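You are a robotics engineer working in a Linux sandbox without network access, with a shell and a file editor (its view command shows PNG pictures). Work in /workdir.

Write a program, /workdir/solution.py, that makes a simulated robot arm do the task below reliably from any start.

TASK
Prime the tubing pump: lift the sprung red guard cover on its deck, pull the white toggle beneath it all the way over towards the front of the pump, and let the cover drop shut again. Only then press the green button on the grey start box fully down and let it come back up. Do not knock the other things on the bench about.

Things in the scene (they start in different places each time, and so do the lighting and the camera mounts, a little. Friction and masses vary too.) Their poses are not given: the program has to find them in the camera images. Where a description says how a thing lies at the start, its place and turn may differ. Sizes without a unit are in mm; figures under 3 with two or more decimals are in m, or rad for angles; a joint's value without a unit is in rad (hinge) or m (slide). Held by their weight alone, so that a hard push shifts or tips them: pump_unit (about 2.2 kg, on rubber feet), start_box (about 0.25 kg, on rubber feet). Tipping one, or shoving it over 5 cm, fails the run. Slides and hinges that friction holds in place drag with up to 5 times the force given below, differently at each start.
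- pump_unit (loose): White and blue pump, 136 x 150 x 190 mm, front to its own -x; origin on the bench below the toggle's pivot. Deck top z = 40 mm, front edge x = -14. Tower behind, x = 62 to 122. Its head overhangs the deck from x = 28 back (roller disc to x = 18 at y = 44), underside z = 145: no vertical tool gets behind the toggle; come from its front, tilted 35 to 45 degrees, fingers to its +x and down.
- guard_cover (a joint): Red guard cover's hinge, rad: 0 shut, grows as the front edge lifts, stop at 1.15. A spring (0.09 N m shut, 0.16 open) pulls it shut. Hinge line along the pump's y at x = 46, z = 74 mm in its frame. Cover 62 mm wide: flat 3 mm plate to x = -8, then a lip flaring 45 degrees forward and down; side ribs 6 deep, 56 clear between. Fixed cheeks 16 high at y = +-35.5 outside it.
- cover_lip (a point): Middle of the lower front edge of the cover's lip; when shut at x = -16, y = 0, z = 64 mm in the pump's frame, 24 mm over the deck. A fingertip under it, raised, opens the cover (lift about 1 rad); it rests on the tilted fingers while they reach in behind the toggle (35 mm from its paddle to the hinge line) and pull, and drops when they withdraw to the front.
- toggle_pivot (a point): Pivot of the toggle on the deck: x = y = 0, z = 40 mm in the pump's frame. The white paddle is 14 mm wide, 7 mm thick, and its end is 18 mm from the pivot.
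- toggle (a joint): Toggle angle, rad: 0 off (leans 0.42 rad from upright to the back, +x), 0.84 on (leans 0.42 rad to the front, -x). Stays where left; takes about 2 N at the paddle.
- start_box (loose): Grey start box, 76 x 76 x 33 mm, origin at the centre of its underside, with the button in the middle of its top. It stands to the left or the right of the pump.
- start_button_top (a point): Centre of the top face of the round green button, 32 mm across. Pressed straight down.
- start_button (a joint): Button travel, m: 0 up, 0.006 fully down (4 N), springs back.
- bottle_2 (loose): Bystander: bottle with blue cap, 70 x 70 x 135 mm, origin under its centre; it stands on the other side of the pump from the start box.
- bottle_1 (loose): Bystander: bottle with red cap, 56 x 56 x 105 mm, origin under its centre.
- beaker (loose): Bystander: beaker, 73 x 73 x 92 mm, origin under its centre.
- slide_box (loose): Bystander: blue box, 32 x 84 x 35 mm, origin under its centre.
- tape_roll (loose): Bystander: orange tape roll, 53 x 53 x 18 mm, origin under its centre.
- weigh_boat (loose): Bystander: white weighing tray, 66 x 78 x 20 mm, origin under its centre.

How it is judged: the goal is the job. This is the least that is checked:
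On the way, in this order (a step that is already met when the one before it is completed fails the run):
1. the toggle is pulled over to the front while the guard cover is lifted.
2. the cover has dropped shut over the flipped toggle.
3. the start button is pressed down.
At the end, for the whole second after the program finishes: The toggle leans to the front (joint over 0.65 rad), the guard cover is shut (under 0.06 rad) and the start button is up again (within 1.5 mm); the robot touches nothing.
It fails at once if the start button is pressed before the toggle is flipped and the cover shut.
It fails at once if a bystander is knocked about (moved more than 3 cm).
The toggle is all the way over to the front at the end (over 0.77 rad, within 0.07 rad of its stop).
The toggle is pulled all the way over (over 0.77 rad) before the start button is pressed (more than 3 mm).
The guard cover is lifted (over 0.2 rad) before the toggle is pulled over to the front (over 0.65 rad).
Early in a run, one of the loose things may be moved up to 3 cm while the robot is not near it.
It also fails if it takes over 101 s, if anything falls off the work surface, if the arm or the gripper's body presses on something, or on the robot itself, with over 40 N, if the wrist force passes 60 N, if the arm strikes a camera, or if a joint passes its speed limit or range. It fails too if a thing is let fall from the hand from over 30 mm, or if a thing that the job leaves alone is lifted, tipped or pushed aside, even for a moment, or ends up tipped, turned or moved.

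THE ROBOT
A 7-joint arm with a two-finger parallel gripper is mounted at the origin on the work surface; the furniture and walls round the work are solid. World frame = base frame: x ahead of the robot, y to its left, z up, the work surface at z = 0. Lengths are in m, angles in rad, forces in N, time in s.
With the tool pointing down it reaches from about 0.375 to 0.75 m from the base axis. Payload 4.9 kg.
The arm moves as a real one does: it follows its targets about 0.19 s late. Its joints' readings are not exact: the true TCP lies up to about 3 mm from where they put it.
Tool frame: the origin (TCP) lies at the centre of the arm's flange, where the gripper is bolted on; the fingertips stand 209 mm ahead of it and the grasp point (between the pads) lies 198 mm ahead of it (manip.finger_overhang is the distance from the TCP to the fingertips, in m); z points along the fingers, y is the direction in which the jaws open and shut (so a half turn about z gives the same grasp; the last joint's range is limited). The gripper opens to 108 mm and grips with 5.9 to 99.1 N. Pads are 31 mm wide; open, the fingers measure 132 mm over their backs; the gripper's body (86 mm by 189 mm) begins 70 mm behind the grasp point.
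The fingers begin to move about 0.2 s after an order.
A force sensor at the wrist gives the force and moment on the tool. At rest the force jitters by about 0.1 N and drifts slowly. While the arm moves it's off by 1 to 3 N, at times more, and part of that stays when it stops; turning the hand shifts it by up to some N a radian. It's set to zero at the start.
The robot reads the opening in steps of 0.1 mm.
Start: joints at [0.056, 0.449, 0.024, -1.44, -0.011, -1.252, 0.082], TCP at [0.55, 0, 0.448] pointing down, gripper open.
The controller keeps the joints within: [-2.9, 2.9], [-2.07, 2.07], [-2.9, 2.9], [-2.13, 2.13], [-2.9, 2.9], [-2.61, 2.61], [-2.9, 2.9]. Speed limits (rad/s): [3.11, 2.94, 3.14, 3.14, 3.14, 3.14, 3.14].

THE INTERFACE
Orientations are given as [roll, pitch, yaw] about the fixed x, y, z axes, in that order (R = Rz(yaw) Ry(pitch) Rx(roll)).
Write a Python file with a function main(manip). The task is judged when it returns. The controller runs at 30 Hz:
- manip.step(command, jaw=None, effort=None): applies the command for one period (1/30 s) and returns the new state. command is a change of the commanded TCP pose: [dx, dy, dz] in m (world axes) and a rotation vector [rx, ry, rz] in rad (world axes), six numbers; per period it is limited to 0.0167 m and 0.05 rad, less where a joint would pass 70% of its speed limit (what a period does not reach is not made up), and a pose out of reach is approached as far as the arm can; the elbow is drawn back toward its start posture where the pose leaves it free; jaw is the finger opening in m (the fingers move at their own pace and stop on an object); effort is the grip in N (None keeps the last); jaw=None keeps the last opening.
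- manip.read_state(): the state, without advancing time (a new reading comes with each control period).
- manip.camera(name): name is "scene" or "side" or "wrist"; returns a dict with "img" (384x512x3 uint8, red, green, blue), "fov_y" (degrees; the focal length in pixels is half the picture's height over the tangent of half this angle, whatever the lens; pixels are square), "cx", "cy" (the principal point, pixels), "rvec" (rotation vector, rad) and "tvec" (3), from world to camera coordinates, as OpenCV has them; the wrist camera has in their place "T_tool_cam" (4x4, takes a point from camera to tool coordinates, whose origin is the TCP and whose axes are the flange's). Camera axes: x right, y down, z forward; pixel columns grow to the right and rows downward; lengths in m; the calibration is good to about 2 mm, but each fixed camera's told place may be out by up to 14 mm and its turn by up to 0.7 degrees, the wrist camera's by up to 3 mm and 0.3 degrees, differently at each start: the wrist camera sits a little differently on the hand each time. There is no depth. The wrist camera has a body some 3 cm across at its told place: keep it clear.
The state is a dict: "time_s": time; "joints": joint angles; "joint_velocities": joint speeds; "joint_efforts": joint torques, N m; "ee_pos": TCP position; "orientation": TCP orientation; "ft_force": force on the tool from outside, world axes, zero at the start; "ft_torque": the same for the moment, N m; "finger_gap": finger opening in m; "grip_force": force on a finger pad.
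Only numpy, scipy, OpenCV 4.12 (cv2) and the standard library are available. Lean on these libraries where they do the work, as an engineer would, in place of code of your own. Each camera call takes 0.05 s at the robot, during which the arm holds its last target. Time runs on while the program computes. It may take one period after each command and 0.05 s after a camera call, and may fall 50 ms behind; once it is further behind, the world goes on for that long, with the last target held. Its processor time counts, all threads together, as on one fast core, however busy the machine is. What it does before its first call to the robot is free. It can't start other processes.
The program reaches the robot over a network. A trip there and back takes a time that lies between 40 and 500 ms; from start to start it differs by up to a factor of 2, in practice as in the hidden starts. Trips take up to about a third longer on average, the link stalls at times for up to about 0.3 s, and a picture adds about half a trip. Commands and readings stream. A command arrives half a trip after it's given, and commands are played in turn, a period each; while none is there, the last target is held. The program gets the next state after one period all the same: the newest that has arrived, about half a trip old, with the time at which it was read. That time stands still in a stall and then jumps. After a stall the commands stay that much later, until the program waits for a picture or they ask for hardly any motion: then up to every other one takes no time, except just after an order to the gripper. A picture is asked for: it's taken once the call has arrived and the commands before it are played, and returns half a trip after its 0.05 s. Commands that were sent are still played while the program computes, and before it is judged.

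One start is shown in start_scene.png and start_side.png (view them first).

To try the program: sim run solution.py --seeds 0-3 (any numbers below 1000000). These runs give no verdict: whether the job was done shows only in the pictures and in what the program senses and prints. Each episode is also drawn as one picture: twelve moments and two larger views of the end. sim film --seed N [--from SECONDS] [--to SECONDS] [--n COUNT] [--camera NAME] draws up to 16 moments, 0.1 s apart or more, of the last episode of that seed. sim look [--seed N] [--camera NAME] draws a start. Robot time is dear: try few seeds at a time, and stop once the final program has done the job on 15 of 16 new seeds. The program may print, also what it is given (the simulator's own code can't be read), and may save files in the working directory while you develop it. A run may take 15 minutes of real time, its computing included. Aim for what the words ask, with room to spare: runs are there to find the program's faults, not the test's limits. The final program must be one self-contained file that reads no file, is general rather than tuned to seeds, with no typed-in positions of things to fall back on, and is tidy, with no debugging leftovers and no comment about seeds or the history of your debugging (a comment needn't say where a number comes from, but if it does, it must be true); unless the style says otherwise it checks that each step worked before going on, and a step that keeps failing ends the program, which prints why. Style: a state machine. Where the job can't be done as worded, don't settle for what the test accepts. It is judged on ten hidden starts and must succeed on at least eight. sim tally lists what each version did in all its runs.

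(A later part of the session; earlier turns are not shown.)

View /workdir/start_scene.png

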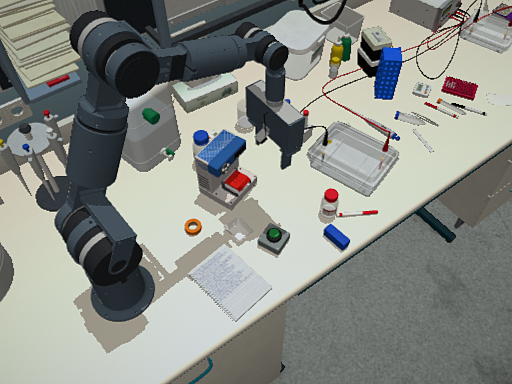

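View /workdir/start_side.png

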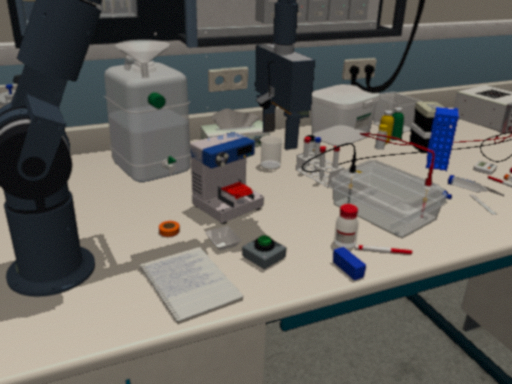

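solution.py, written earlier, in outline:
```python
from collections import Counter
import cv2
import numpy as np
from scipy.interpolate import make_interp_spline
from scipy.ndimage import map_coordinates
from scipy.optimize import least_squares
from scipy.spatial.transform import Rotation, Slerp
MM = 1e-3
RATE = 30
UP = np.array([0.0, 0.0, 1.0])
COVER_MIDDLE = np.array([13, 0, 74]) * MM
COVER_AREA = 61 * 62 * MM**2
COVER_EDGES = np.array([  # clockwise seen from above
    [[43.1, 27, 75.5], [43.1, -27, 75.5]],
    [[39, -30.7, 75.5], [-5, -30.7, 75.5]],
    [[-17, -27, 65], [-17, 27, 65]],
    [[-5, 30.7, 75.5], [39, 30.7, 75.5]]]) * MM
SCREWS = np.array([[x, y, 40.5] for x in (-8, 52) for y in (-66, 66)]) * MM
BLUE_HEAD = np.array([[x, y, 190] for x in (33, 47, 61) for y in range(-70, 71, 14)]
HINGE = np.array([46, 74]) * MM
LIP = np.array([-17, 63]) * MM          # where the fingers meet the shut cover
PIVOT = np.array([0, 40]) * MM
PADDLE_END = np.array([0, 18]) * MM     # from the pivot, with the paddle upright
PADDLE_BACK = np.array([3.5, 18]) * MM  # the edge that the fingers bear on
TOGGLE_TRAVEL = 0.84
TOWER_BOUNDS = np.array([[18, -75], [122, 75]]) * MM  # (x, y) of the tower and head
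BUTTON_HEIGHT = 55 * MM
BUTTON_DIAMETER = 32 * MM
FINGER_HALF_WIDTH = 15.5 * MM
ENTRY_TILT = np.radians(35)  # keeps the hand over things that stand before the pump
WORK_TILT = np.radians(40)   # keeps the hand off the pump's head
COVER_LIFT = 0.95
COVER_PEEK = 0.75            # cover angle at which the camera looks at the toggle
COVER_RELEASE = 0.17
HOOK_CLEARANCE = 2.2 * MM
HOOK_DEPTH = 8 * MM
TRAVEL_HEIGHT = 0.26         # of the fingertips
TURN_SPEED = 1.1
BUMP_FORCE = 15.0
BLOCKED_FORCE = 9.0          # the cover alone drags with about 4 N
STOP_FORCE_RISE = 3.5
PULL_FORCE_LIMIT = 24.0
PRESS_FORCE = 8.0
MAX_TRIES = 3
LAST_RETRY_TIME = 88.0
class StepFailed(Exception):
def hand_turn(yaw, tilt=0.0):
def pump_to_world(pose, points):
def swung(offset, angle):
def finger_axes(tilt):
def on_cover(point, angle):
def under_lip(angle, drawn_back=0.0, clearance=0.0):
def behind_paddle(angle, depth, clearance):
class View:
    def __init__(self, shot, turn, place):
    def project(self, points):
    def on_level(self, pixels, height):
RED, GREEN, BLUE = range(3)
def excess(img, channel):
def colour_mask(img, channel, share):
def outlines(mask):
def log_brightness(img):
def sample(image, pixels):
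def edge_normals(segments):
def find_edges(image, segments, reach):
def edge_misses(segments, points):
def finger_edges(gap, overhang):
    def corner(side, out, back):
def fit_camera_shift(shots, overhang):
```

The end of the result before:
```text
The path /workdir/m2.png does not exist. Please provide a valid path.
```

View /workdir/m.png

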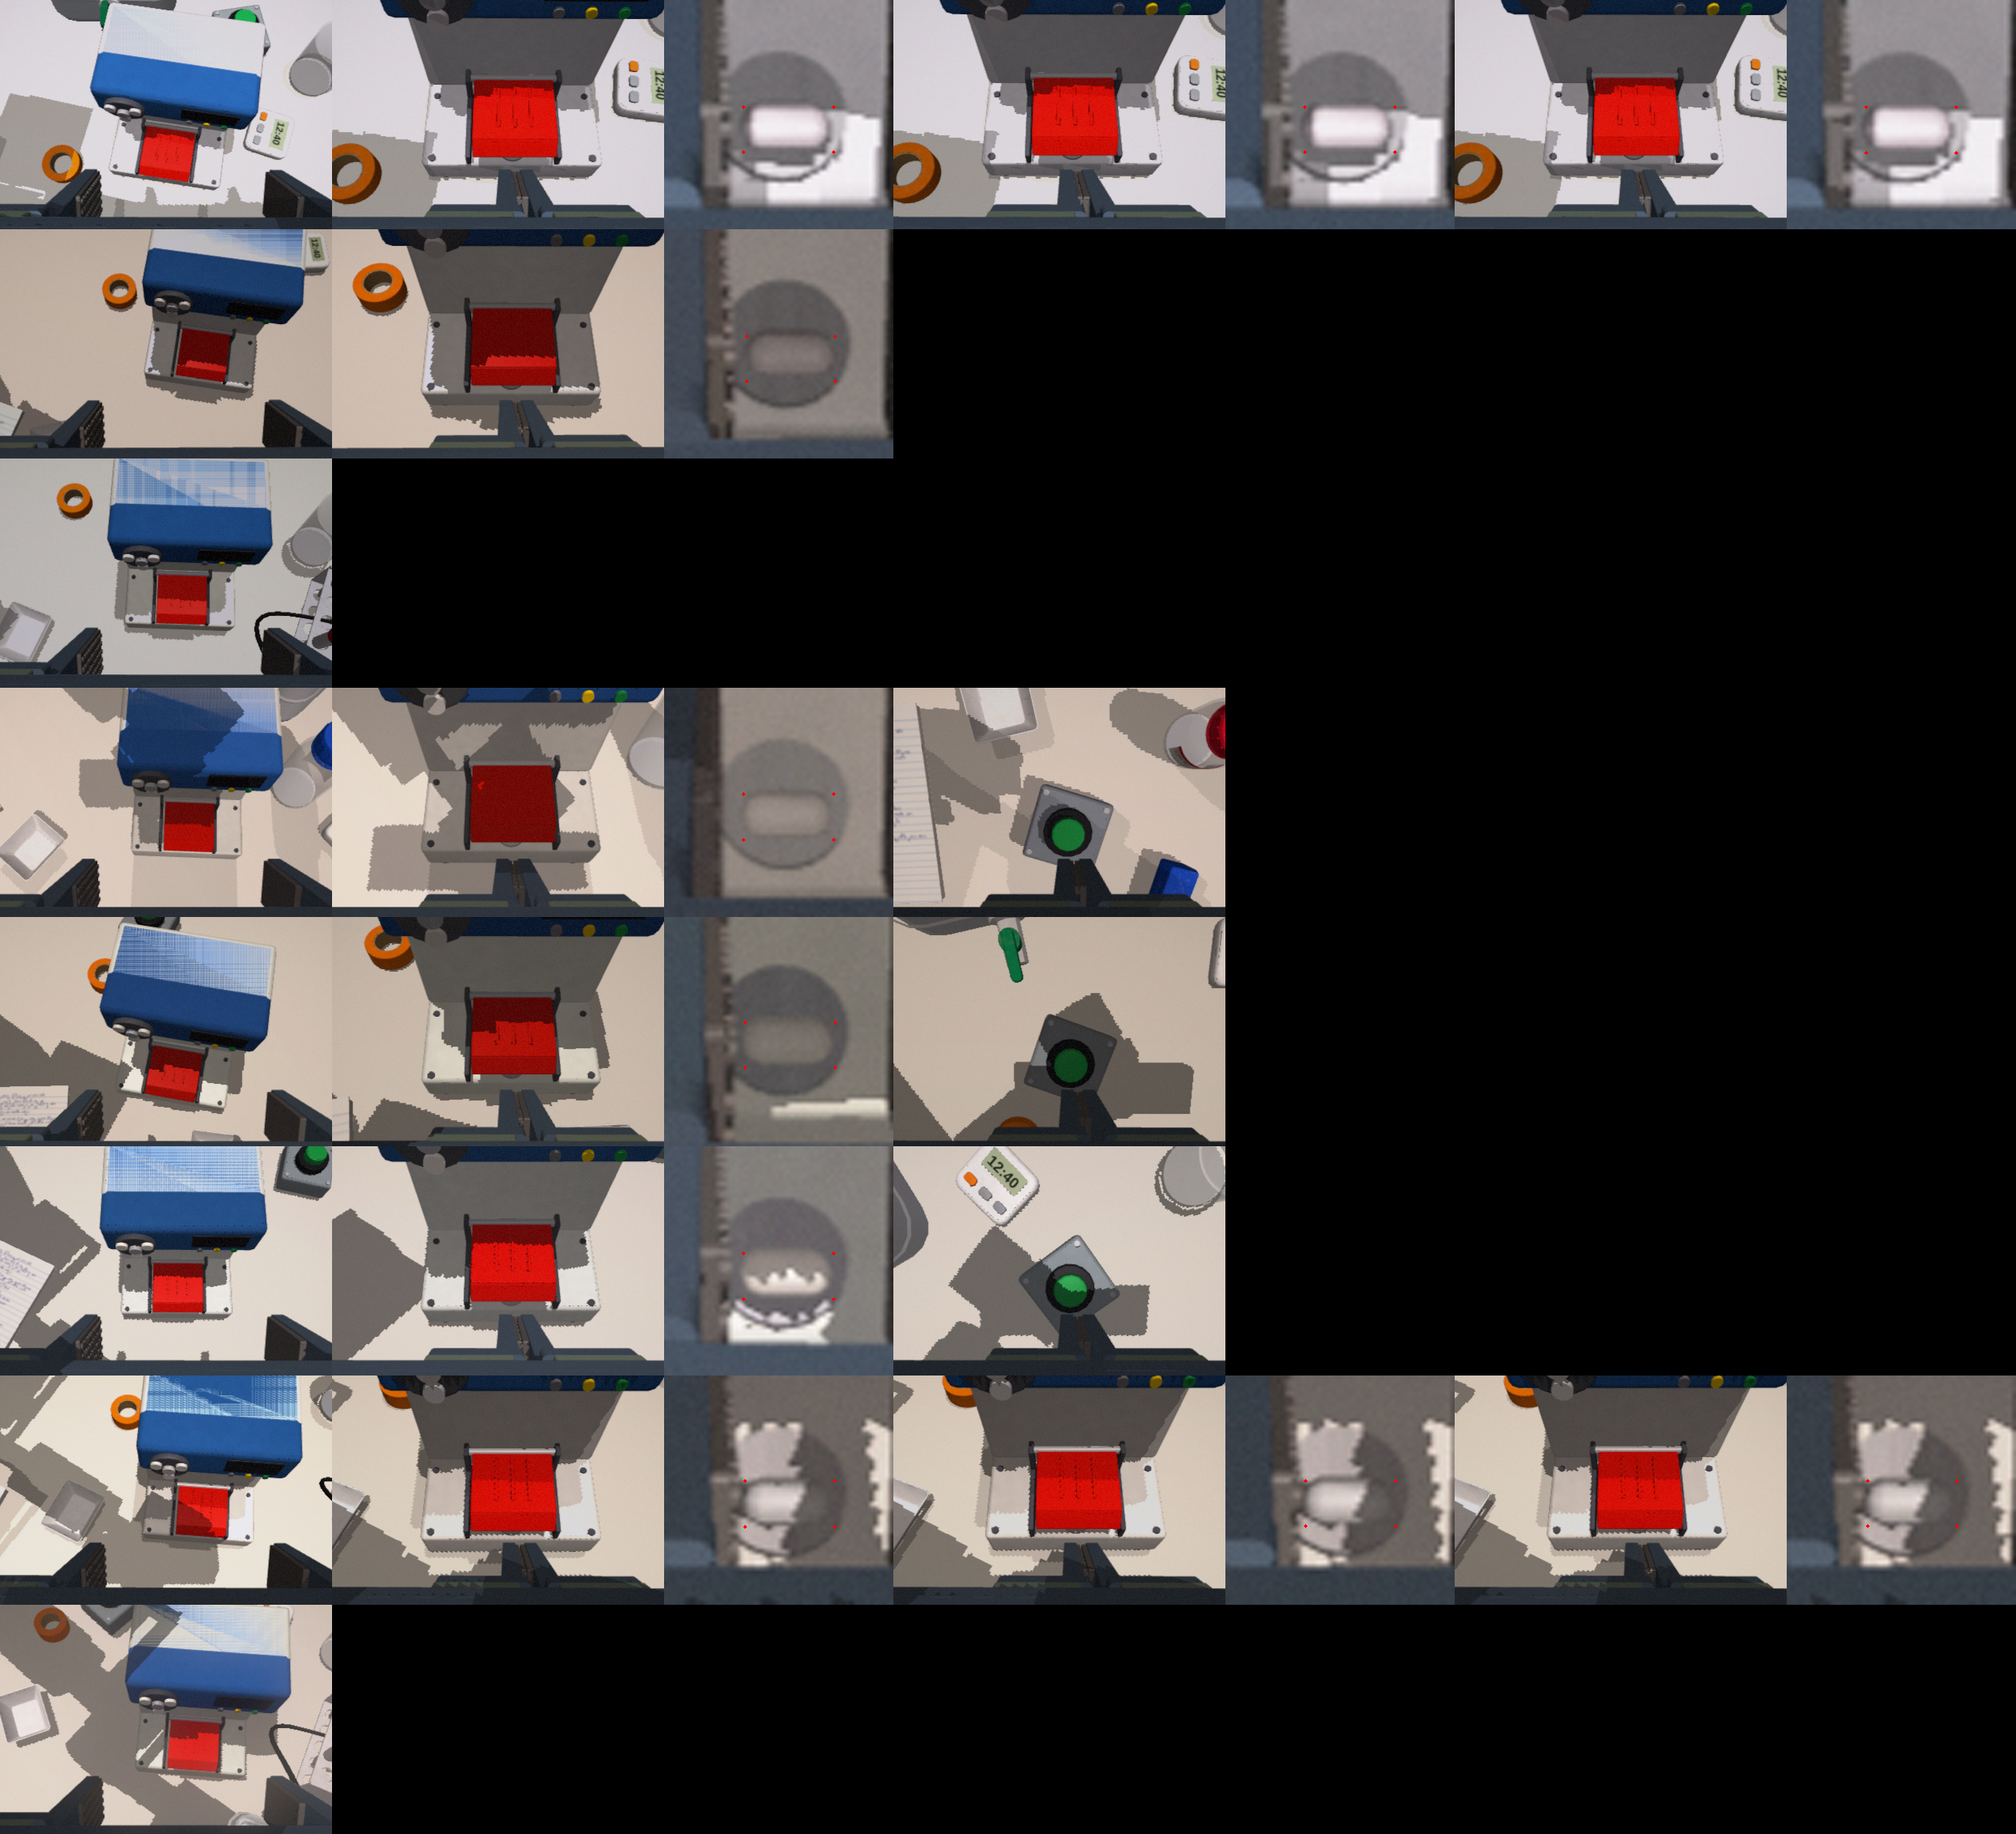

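```bash
cd /workdir; cat > t5.py <<'E'
from solution import *
import pickle,glob
def load(f):
    out=[]
    for n,d in pickle.load(open(f,'rb')):
        if n in('pump','end'): continue
        v=View.__new__(View); v.__dict__=d; out.append((n,v))
    return out
def old(f,idx):
    S=pickle.load(open(f,'rb'))[0]; out=[]
    for i in idx:
        s=S[i]; R=Rotation.from_euler('xyz',s['st']['orientation']).as_matrix(); T=s['T_tool_cam']; out.append(View(s,R@T[:3,:3],s['st']['ee_pos']+R@(T[:3,3]+[.001,.002,.001])))
    return out
if __name__=='__main__':
    A=load('d/r_14339666686.pkl');B=load('d/r_14453802351.pkl')
    z=lambda v,x,y:cv2.resize(v.img[y:y+128,x:x+170,::-1],(680,512),interpolation=cv2.INTER_CUBIC)
    r=lambda v:cv2.resize(v.img[...,::-1].astype('u1'),(680,512))
    cv2.imwrite('m.png',np.vstack([np.hstack([z(A[0][1],260,70),z(A[1][1],260,100)]),np.hstack([z(B[0][1],260,70),z(B[1][1],260,100)]),np.hstack([r(A[2][1]),r(B[2][1])])]))
E
python3 t5.py
```

View /workdir/m.png

View /workdir/pics/film_16_35.png

View /workdir/pics/film_16_37.png

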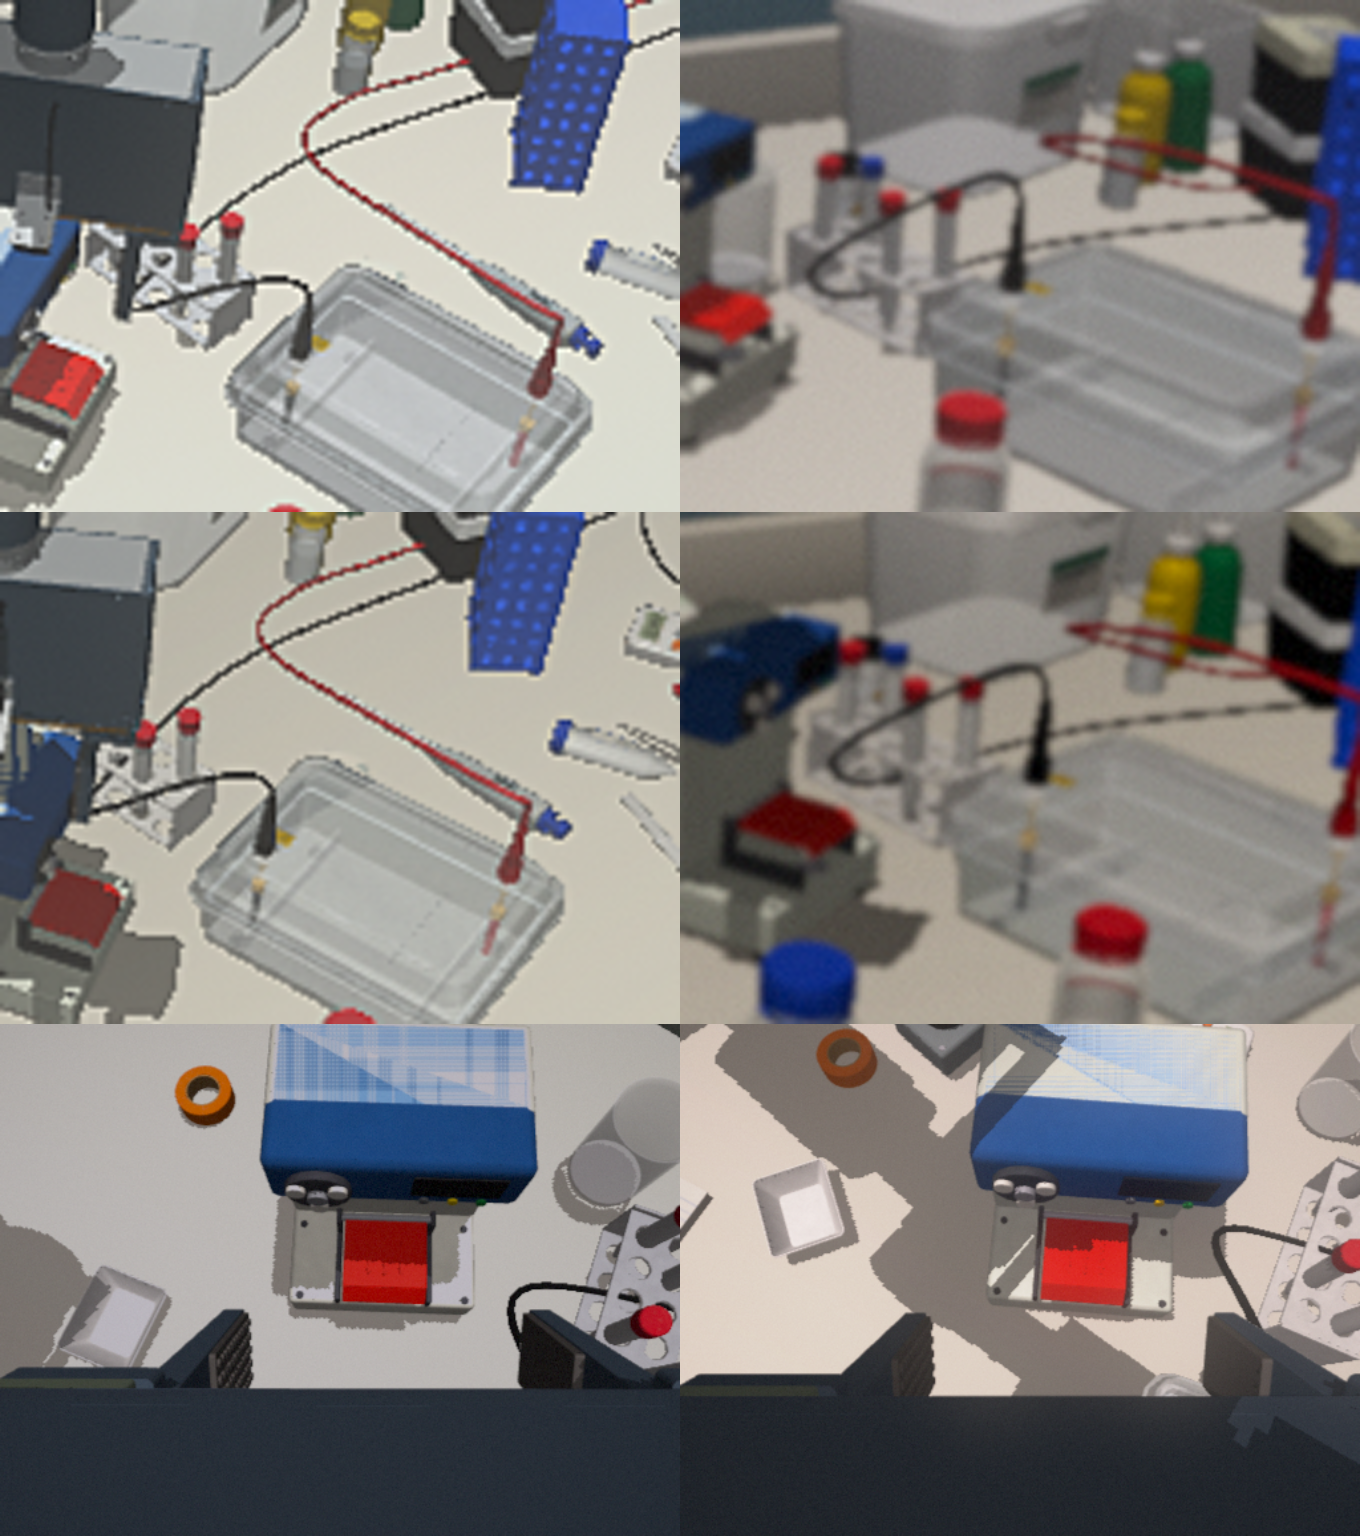

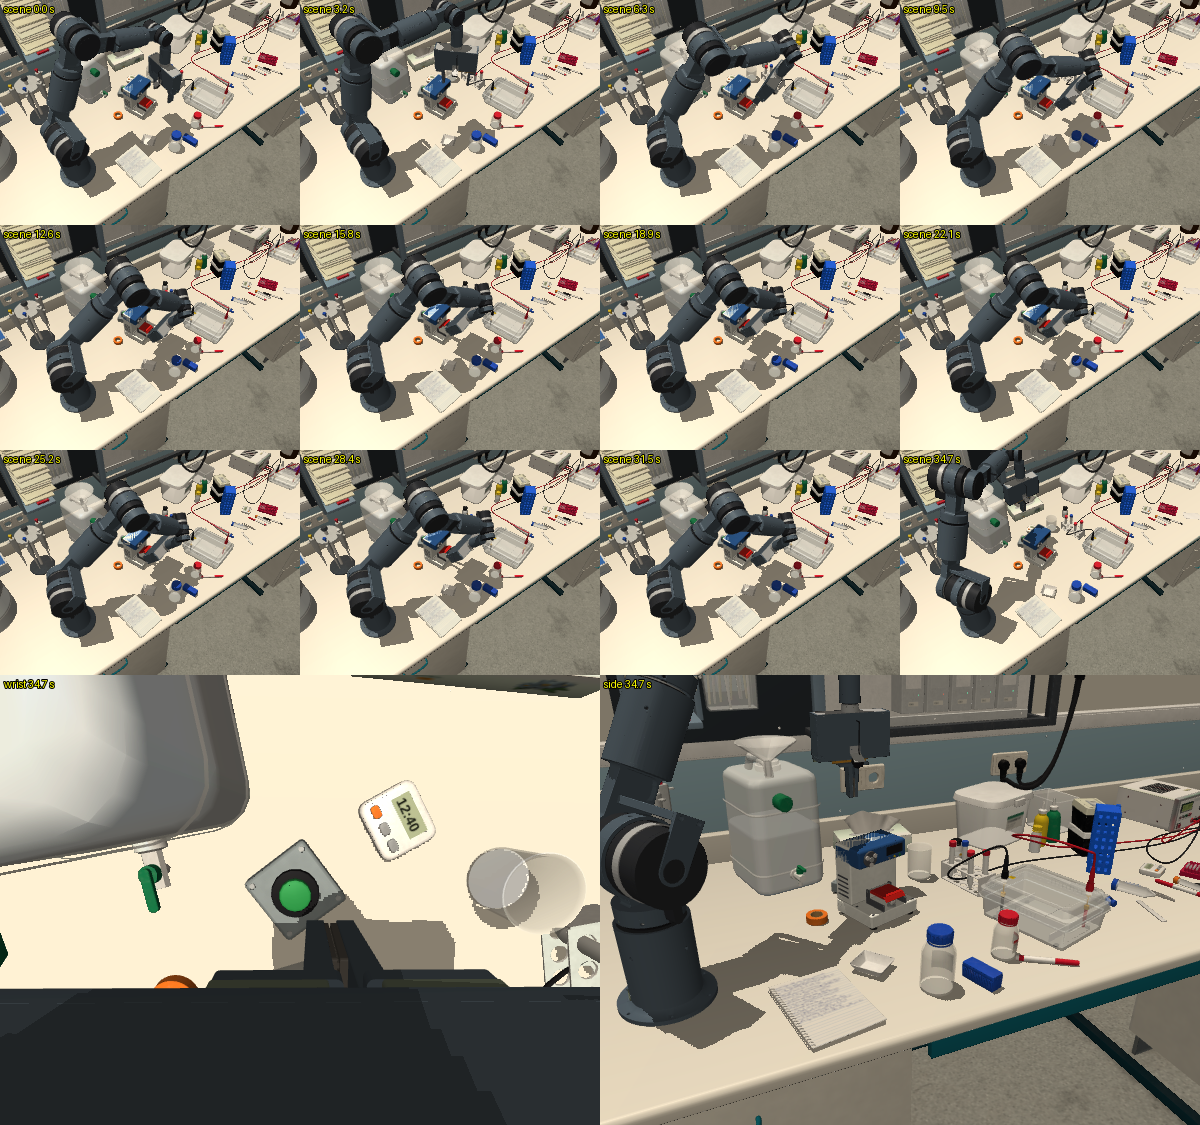

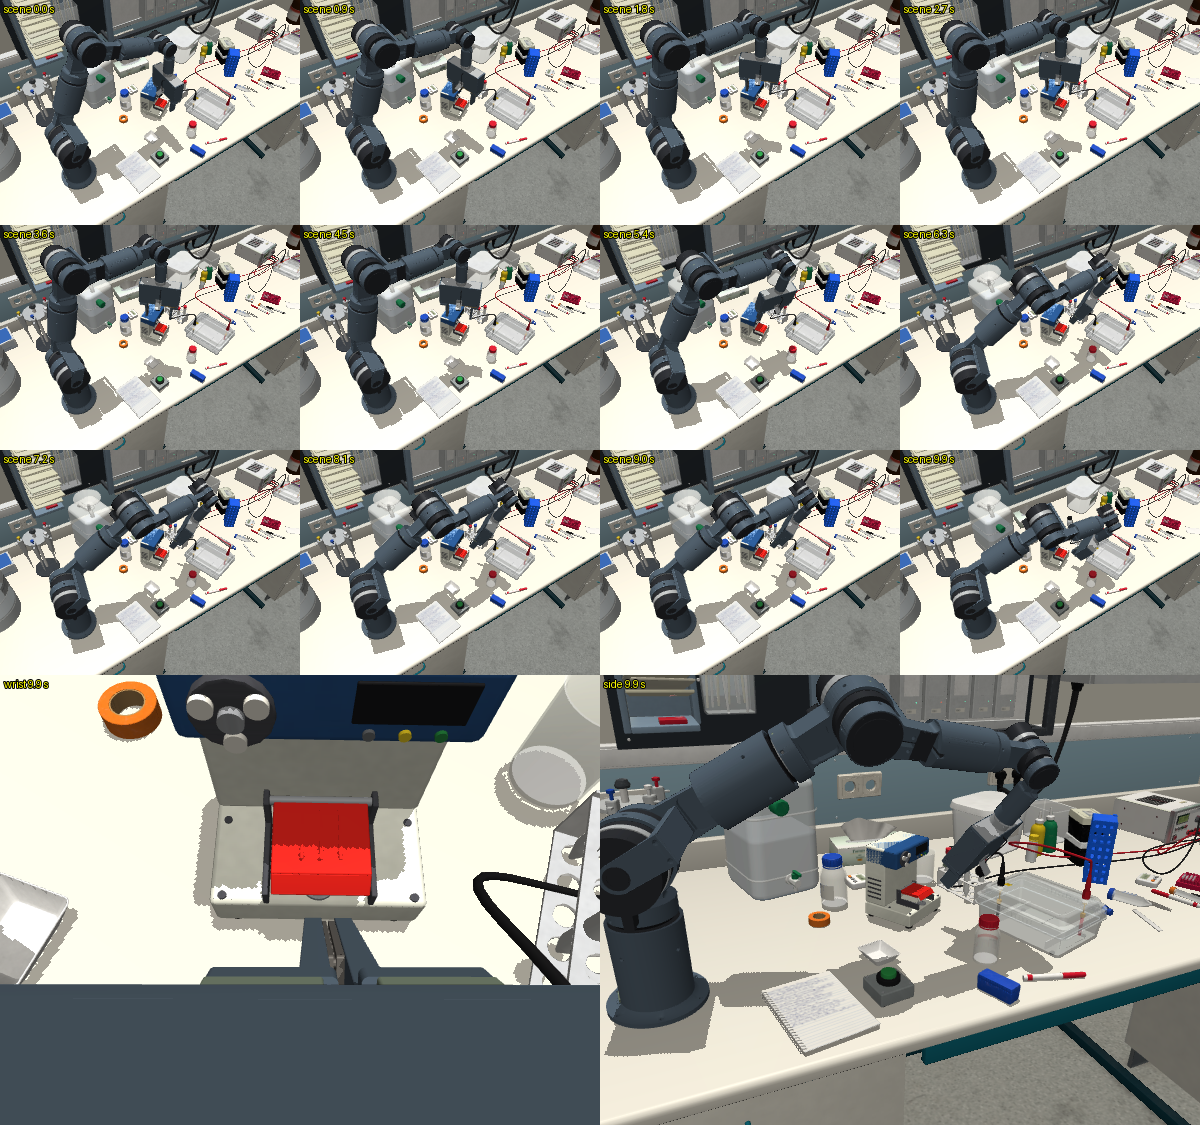

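```bash
cd /workdir; cat lib.py - > probe3.py <<'E'
def main(m):
    a=Arm(m)
    for p,y,t in [((.66,.08,.25),0,.3),((.70,-.06,.25),1.2,.4),((.66,.18,.26),-.4,.35),((.55,0,.3),1.57,.3),((.45,-.05,.40),1.57,1.5),((.6,-.05,.40),1.57,1.5),((.5,-.05,.55),1.57,1.75)]:
        a.move(np.array(p),hand(y,t)); a.hold(.7); a.shot(); pickle.dump((a.shots,),open('d/p3.pkl','wb'))
E
sim run probe3.py --seeds 1; python3 -c "
import cv2,numpy as np,pickle
S=pickle.load(open('d/p3.pkl','rb'))[0]
im=[s['img'][...,::-1] for s in S]
cv2.imwrite('m.png',np.vstack([np.hstack(im[:3]),np.hstack(im[4:7])]))"
```

View /workdir/m.png

```text
seed 1: ran (24.55 s)
  peaks (forces smoothed over 0.04 s; joint_speed as a share of its limit): {'wrist_N': 0.78, 'joint_speed': 0.45}
  printed:
    0 wrist 2.1333 [ 0.0001 -0.0001  0.0002] [-0.0005 -0.0005 -0.0001] [ 0.2094  0.4791  0.0065 -1.4167 -0.0817 -0.9533  0.2521] [-0.2353  0.2161  0.0965]
    1 wrist 5.5583 [0.0001 0.     0.0001] [ 0.0003 -0.0002  0.    ] [-0.4229  0.6882  0.4053 -1.0228  0.1364 -1.3692 -1.3367] [0.4657 0.7494 0.5347]
    2 wrist 9.6083 [ 0.0001 -0.0001  0.0002] [-0.0001 -0.0005 -0.0002] [ 0.5687  0.595  -0.195  -1.2717 -0.1674 -1.0474  0.8865] [-0.3024  0.1593  0.2602]
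    3 wrist 14.2167 [0.0001 0.     0.0001] [ 0.0003 -0.      0.    ] [-0.2728  0.4079  0.234  -1.3264  0.2096 -1.4373 -1.6567] [ 0.5018  1.0828 -0.1622]
    4 wrist 17.6917 [ 0.0001 -0.0001  0.0001] [ 0.0006 -0.     -0.0002] [-0.9788  0.6736  0.4402 -1.4346  0.9681 -1.9632 -2.1183] [ 0.2837  0.5245 -0.2022]
    5 wrist 20.1667 [ 0.0001 -0.0001  0.0002] [ 0.0004 -0.0001 -0.0002] [-0.8753  0.912   0.6618 -0.9814  0.921  -1.8797 -1.7826] [-0.0146  0.0408 -0.2859]
    6 wrist 22.8833 [ 0.0001 -0.      0.0002] [ 0.0006 -0.0001 -0.    ] [-1.1126  0.688   0.7724 -1.2869  1.2063 -1.9528 -1.7399] [0.3336 0.3796 0.0593]
seed 1 drawn, picture: /workdir/pics/film_17_1.png
1 run
```

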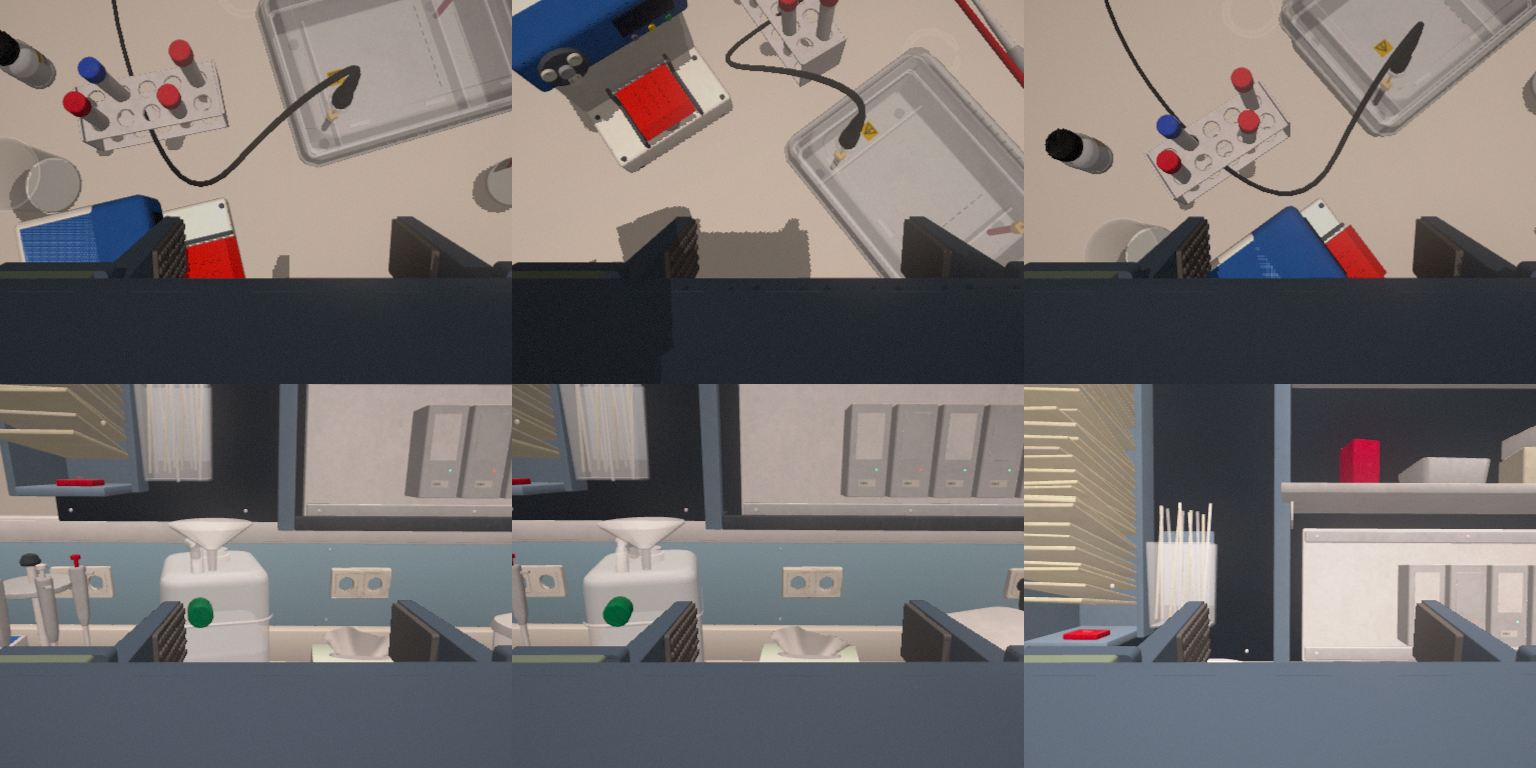

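```bash
cd /workdir; cat > t6.py <<'E'
from t5 import *
np.set_printoptions(precision=3,suppress=True,linewidth=160)
V=old('d/p3.pkl',range(7))
def tri(*o):
    f=least_squares(lambda p:np.concatenate([V[i].project(p)-uv for i,uv in o]),[.7,.3,.1]); return f.x,abs(f.fun).max().round(1)
print('post',tri((4,(286,146)),(5,(201,145))))
print('carboy top corner',tri((4,(267,185)),(5,(186,183))),'cap',tri((4,(200,229)),(5,(104,228))))
print('plug base',tri((0,(341,103)),(1,(337,143)),(2,(375,66))),'apex',tri((0,(355,70)),(1,(349,102)),(2,(396,25))))
print('tank corner',tri((0,(308,163)),(1,(274,150)),(2,(357,135))),tri((1,(408,47)),(2,(255,15))))
print('tube',tri((0,(169,96)),(2,(225,120))),tri((0,(77,103)),(2,(144,161))),tri((0,(181,52)),(2,(218,79))))
W=V[:3]+old('d/p1.pkl',[3,4,7,8,9])
for uv in [(345,69),(330,79),(310,93),(290,110),(270,130),(250,151),(230,171),(215,181),(200,184),(185,179),(170,165),(158,145)]:
    zs=np.arange(.01,.2,.001); P=np.array([V[0].on_level(uv,z)[0] for z in zs]); sc=sum(np.minimum(sample(cv2.GaussianBlur(v.img.mean(2),(0,0),1.5),v.project(P)),140) for v in W[1:3]); print(P[sc.argmin()],sc.min().round())
print('tank edge',V[0].on_level([(310,164),(510,113),(258,10)],.075))
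E
python3 t6.py; cp pics/film_16_37.png /tmp/f.png; python3 -c "
import cv2,numpy as np
a=cv2.imread('pics/film_16_37.png')[720:920,880:1080];b=cv2.imread('pics/film_8_5.png')[690:890,780:980]
cv2.imwrite('m.png',cv2.resize(np.hstack([a,b]),None,fx=4,fy=4,interpolation=cv2.INTER_CUBIC))"
```

View /workdir/m.png

```text
post (array([0.474, 0.428, 0.381]), np.float64(0.5))
carboy top corner (array([0.441, 0.44 , 0.307]), np.float64(1.0)) cap (array([0.336, 0.315, 0.268]), np.float64(0.5))
plug base (array([0.79 , 0.019, 0.101]), np.float64(2.6)) apex (array([0.787, 0.026, 0.18 ]), np.float64(2.6))
tank corner (array([0.739, 0.048, 0.053]), np.float64(1.3)) (array([0.915, 0.101, 0.067]), np.float64(5.0))
tube (array([0.79 , 0.18 , 0.115]), np.float64(0.0)) (array([0.784, 0.266, 0.111]), np.float64(0.4)) (array([0.833, 0.171, 0.112]), np.float64(0.5))
[0.784 0.034 0.187] 159.0
[0.778 0.044 0.183] 128.0
[0.77  0.058 0.175] 126.0
[0.762 0.072 0.162] 118.0
[0.749 0.088 0.15 ] 129.0
[0.735 0.105 0.134] 174.0
[0.72  0.124 0.116] 169.0
[0.713 0.139 0.102] 153.0
[0.713 0.157 0.079] 150.0
[0.72  0.176 0.061] 140.0
[0.738 0.197 0.042] 144.0
[0.764 0.215 0.026] 145.0
tank edge [[ 0.734  0.047  0.075]
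 [ 0.787 -0.158  0.075]
 [ 0.897  0.1    0.075]]
```

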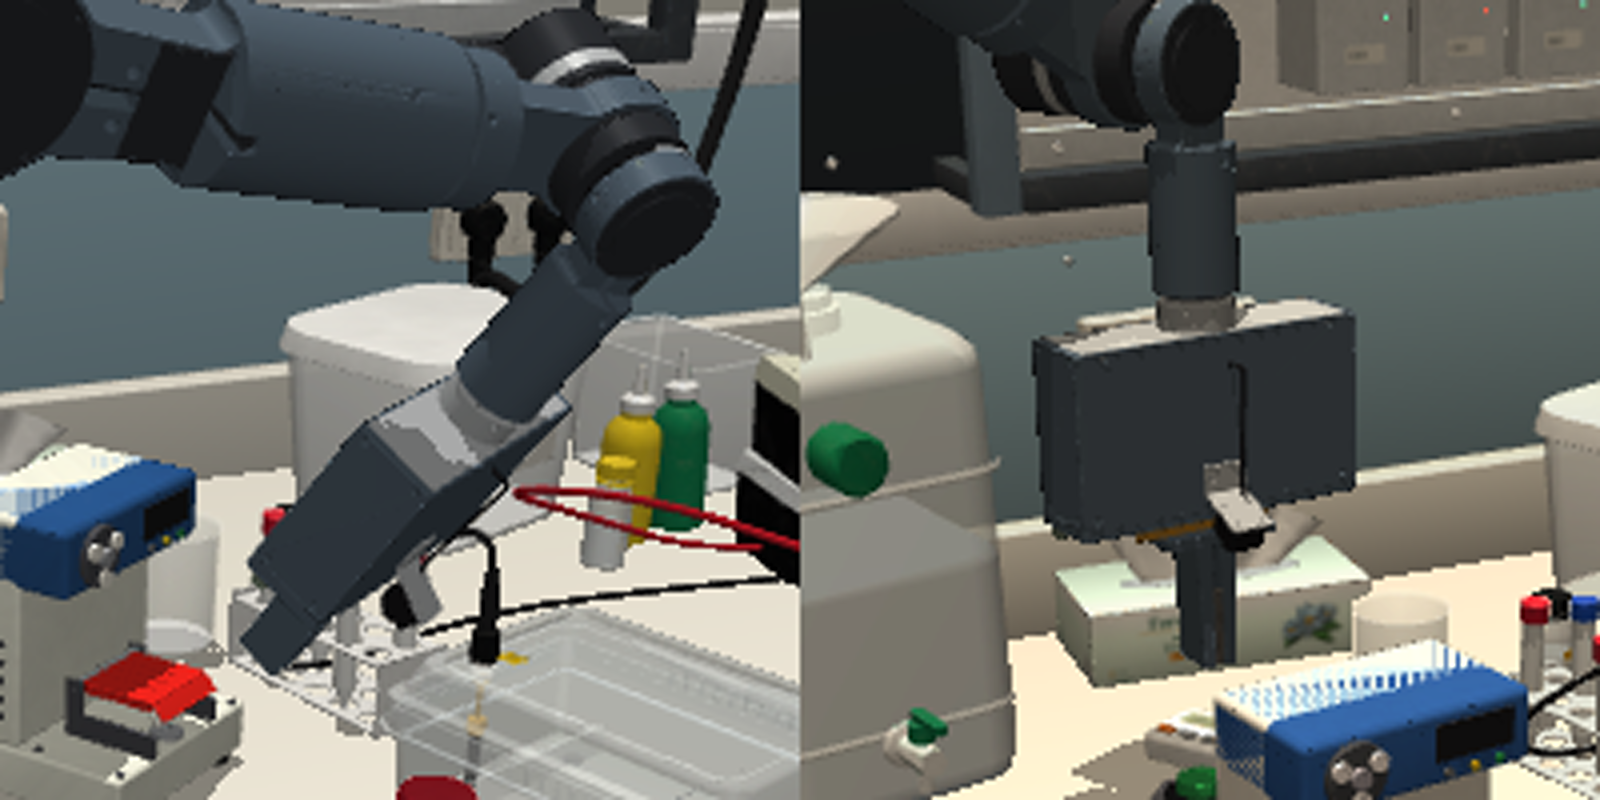

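```bash
cd /workdir; cat > t7.py <<'E'
from t5 import *
np.set_printoptions(precision=3,suppress=True,linewidth=160)
k=np.array([(.79,.019,.06),(.79,.019,.16),(.784,.034,.187),(.77,.058,.175),(.749,.088,.15),(.72,.124,.116),(.713,.139,.102),(.713,.157,.079),(.72,.176,.061)])
lead=np.vstack([np.linspace(a,b,10) for a,b in zip(k,k[1:])]); tank=np.linspace((.734,.047,.07),(.787,-.158,.07),40)
obs=np.vstack([lead,tank])
def dist(tip,R):
    q=R.inv().apply(obs-tip)*1e3
    return min(np.linalg.norm(q-np.clip(q,lo,hi),axis=1).min() for lo,hi in (([-28,-95,-200],[25,95,-69]),([-64,-22,-115],[0,22,-62])))
def clear(p,lean):
    out=[];xs=[]
    for pr,t in [under_lip(0,d*MM,4*MM) for d in(70,50,32,15,0)]+[under_lip(a) for a in(.2,.4,.6)]+[under_lip(.17,25*MM,8*MM),behind_paddle(.84,6*MM,-3*MM)]:
        R=hand_turn(p[3],t)*Rotation.from_euler('x',-np.radians(lean)); tip=pump_to_world(p,[pr[0],0,pr[1]]); out.append(dist(tip,R))
        xs.append((tip+R.apply(np.array([[-25,95,-70],[-25,95,-195]])*MM))[:,0].max())
    return '%3.0f(%.3f)'%(min(out),xs[4])
for p in [(.6265,.121,2.11),(.653,.0725,2.117),(.6285,.131,1.80),(.6086,.039,2.012),(.5785,.085,2.154),(.529,.15,2.524),(.65,.1,2.35),(.62,.18,2.5),(.6,.17,2.2),(.66,0,2.2),(.65,.1,1.6),(.65,.1,1.2),(.63,.18,1.8),(.58,.12,2.5)]:
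    print(p,*[clear(np.array([p[0],p[1],0,p[2]]),l) for l in (0,10,15,20,25,30,35)])
print(spot_buttons(type('V',(View,),{})) if 0 else '')
v=load('d/r_14339664914.pkl')[2][1]; print(v.on_level([60+313,20],.055))
E
python3 t7.py
```

```text
(0.6265, 0.121, 2.11)   0(0.791)   2(0.764)   9(0.750)  18(0.737)  28(0.731)  37(0.724)  47(0.717)
(0.653, 0.0725, 2.117)   0(0.818)   7(0.792)  16(0.777)  24(0.763)  32(0.758)  40(0.751)  45(0.744)
(0.6285, 0.131, 1.8)   0(0.758)  13(0.730)  22(0.723)  32(0.716)  42(0.708)  52(0.700)  62(0.691)
(0.6086, 0.039, 2.012)  20(0.763)  38(0.735)  46(0.719)  55(0.713)  64(0.706)  73(0.699)  82(0.691)
(0.5785, 0.085, 2.154)  34(0.746)  43(0.721)  51(0.707)  59(0.692)  67(0.685)  76(0.679)  84(0.672)
(0.529, 0.15, 2.524)  44(0.715)  47(0.701)  50(0.692)  53(0.683)  57(0.672)  63(0.661)  70(0.649)
(0.65, 0.1, 2.35)   0(0.831)   0(0.811)   0(0.800)   0(0.787)   0(0.774)   0(0.762)  10(0.756)
(0.62, 0.18, 2.5)   0(0.806)   0(0.791)   0(0.782)   0(0.772)   0(0.761)   0(0.749)   0(0.737)
(0.6, 0.17, 2.2)   0(0.771)   0(0.747)   0(0.734)   5(0.720)  13(0.709)  22(0.703)  32(0.697)
(0.66, 0, 2.2)  16(0.831)  24(0.807)  28(0.794)  33(0.780)  37(0.769)  42(0.763)  47(0.757)
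(0.65, 0.1, 1.6)  14(0.750)  21(0.734)  29(0.727)  38(0.718)  48(0.710)  58(0.700)  68(0.691)
(0.65, 0.1, 1.2)  36(0.706)  53(0.690)  59(0.682)  66(0.673)  74(0.663)  82(0.654)  90(0.644)
(0.63, 0.18, 1.8)   0(0.759)   0(0.732)   1(0.725)   9(0.718)  19(0.710)  29(0.701)  40(0.692)
(0.58, 0.12, 2.5)   0(0.766)   3(0.751)  10(0.742)  17(0.732)  24(0.721)  31(0.709)  39(0.697)

[[0.56  0.388 0.055]]
```

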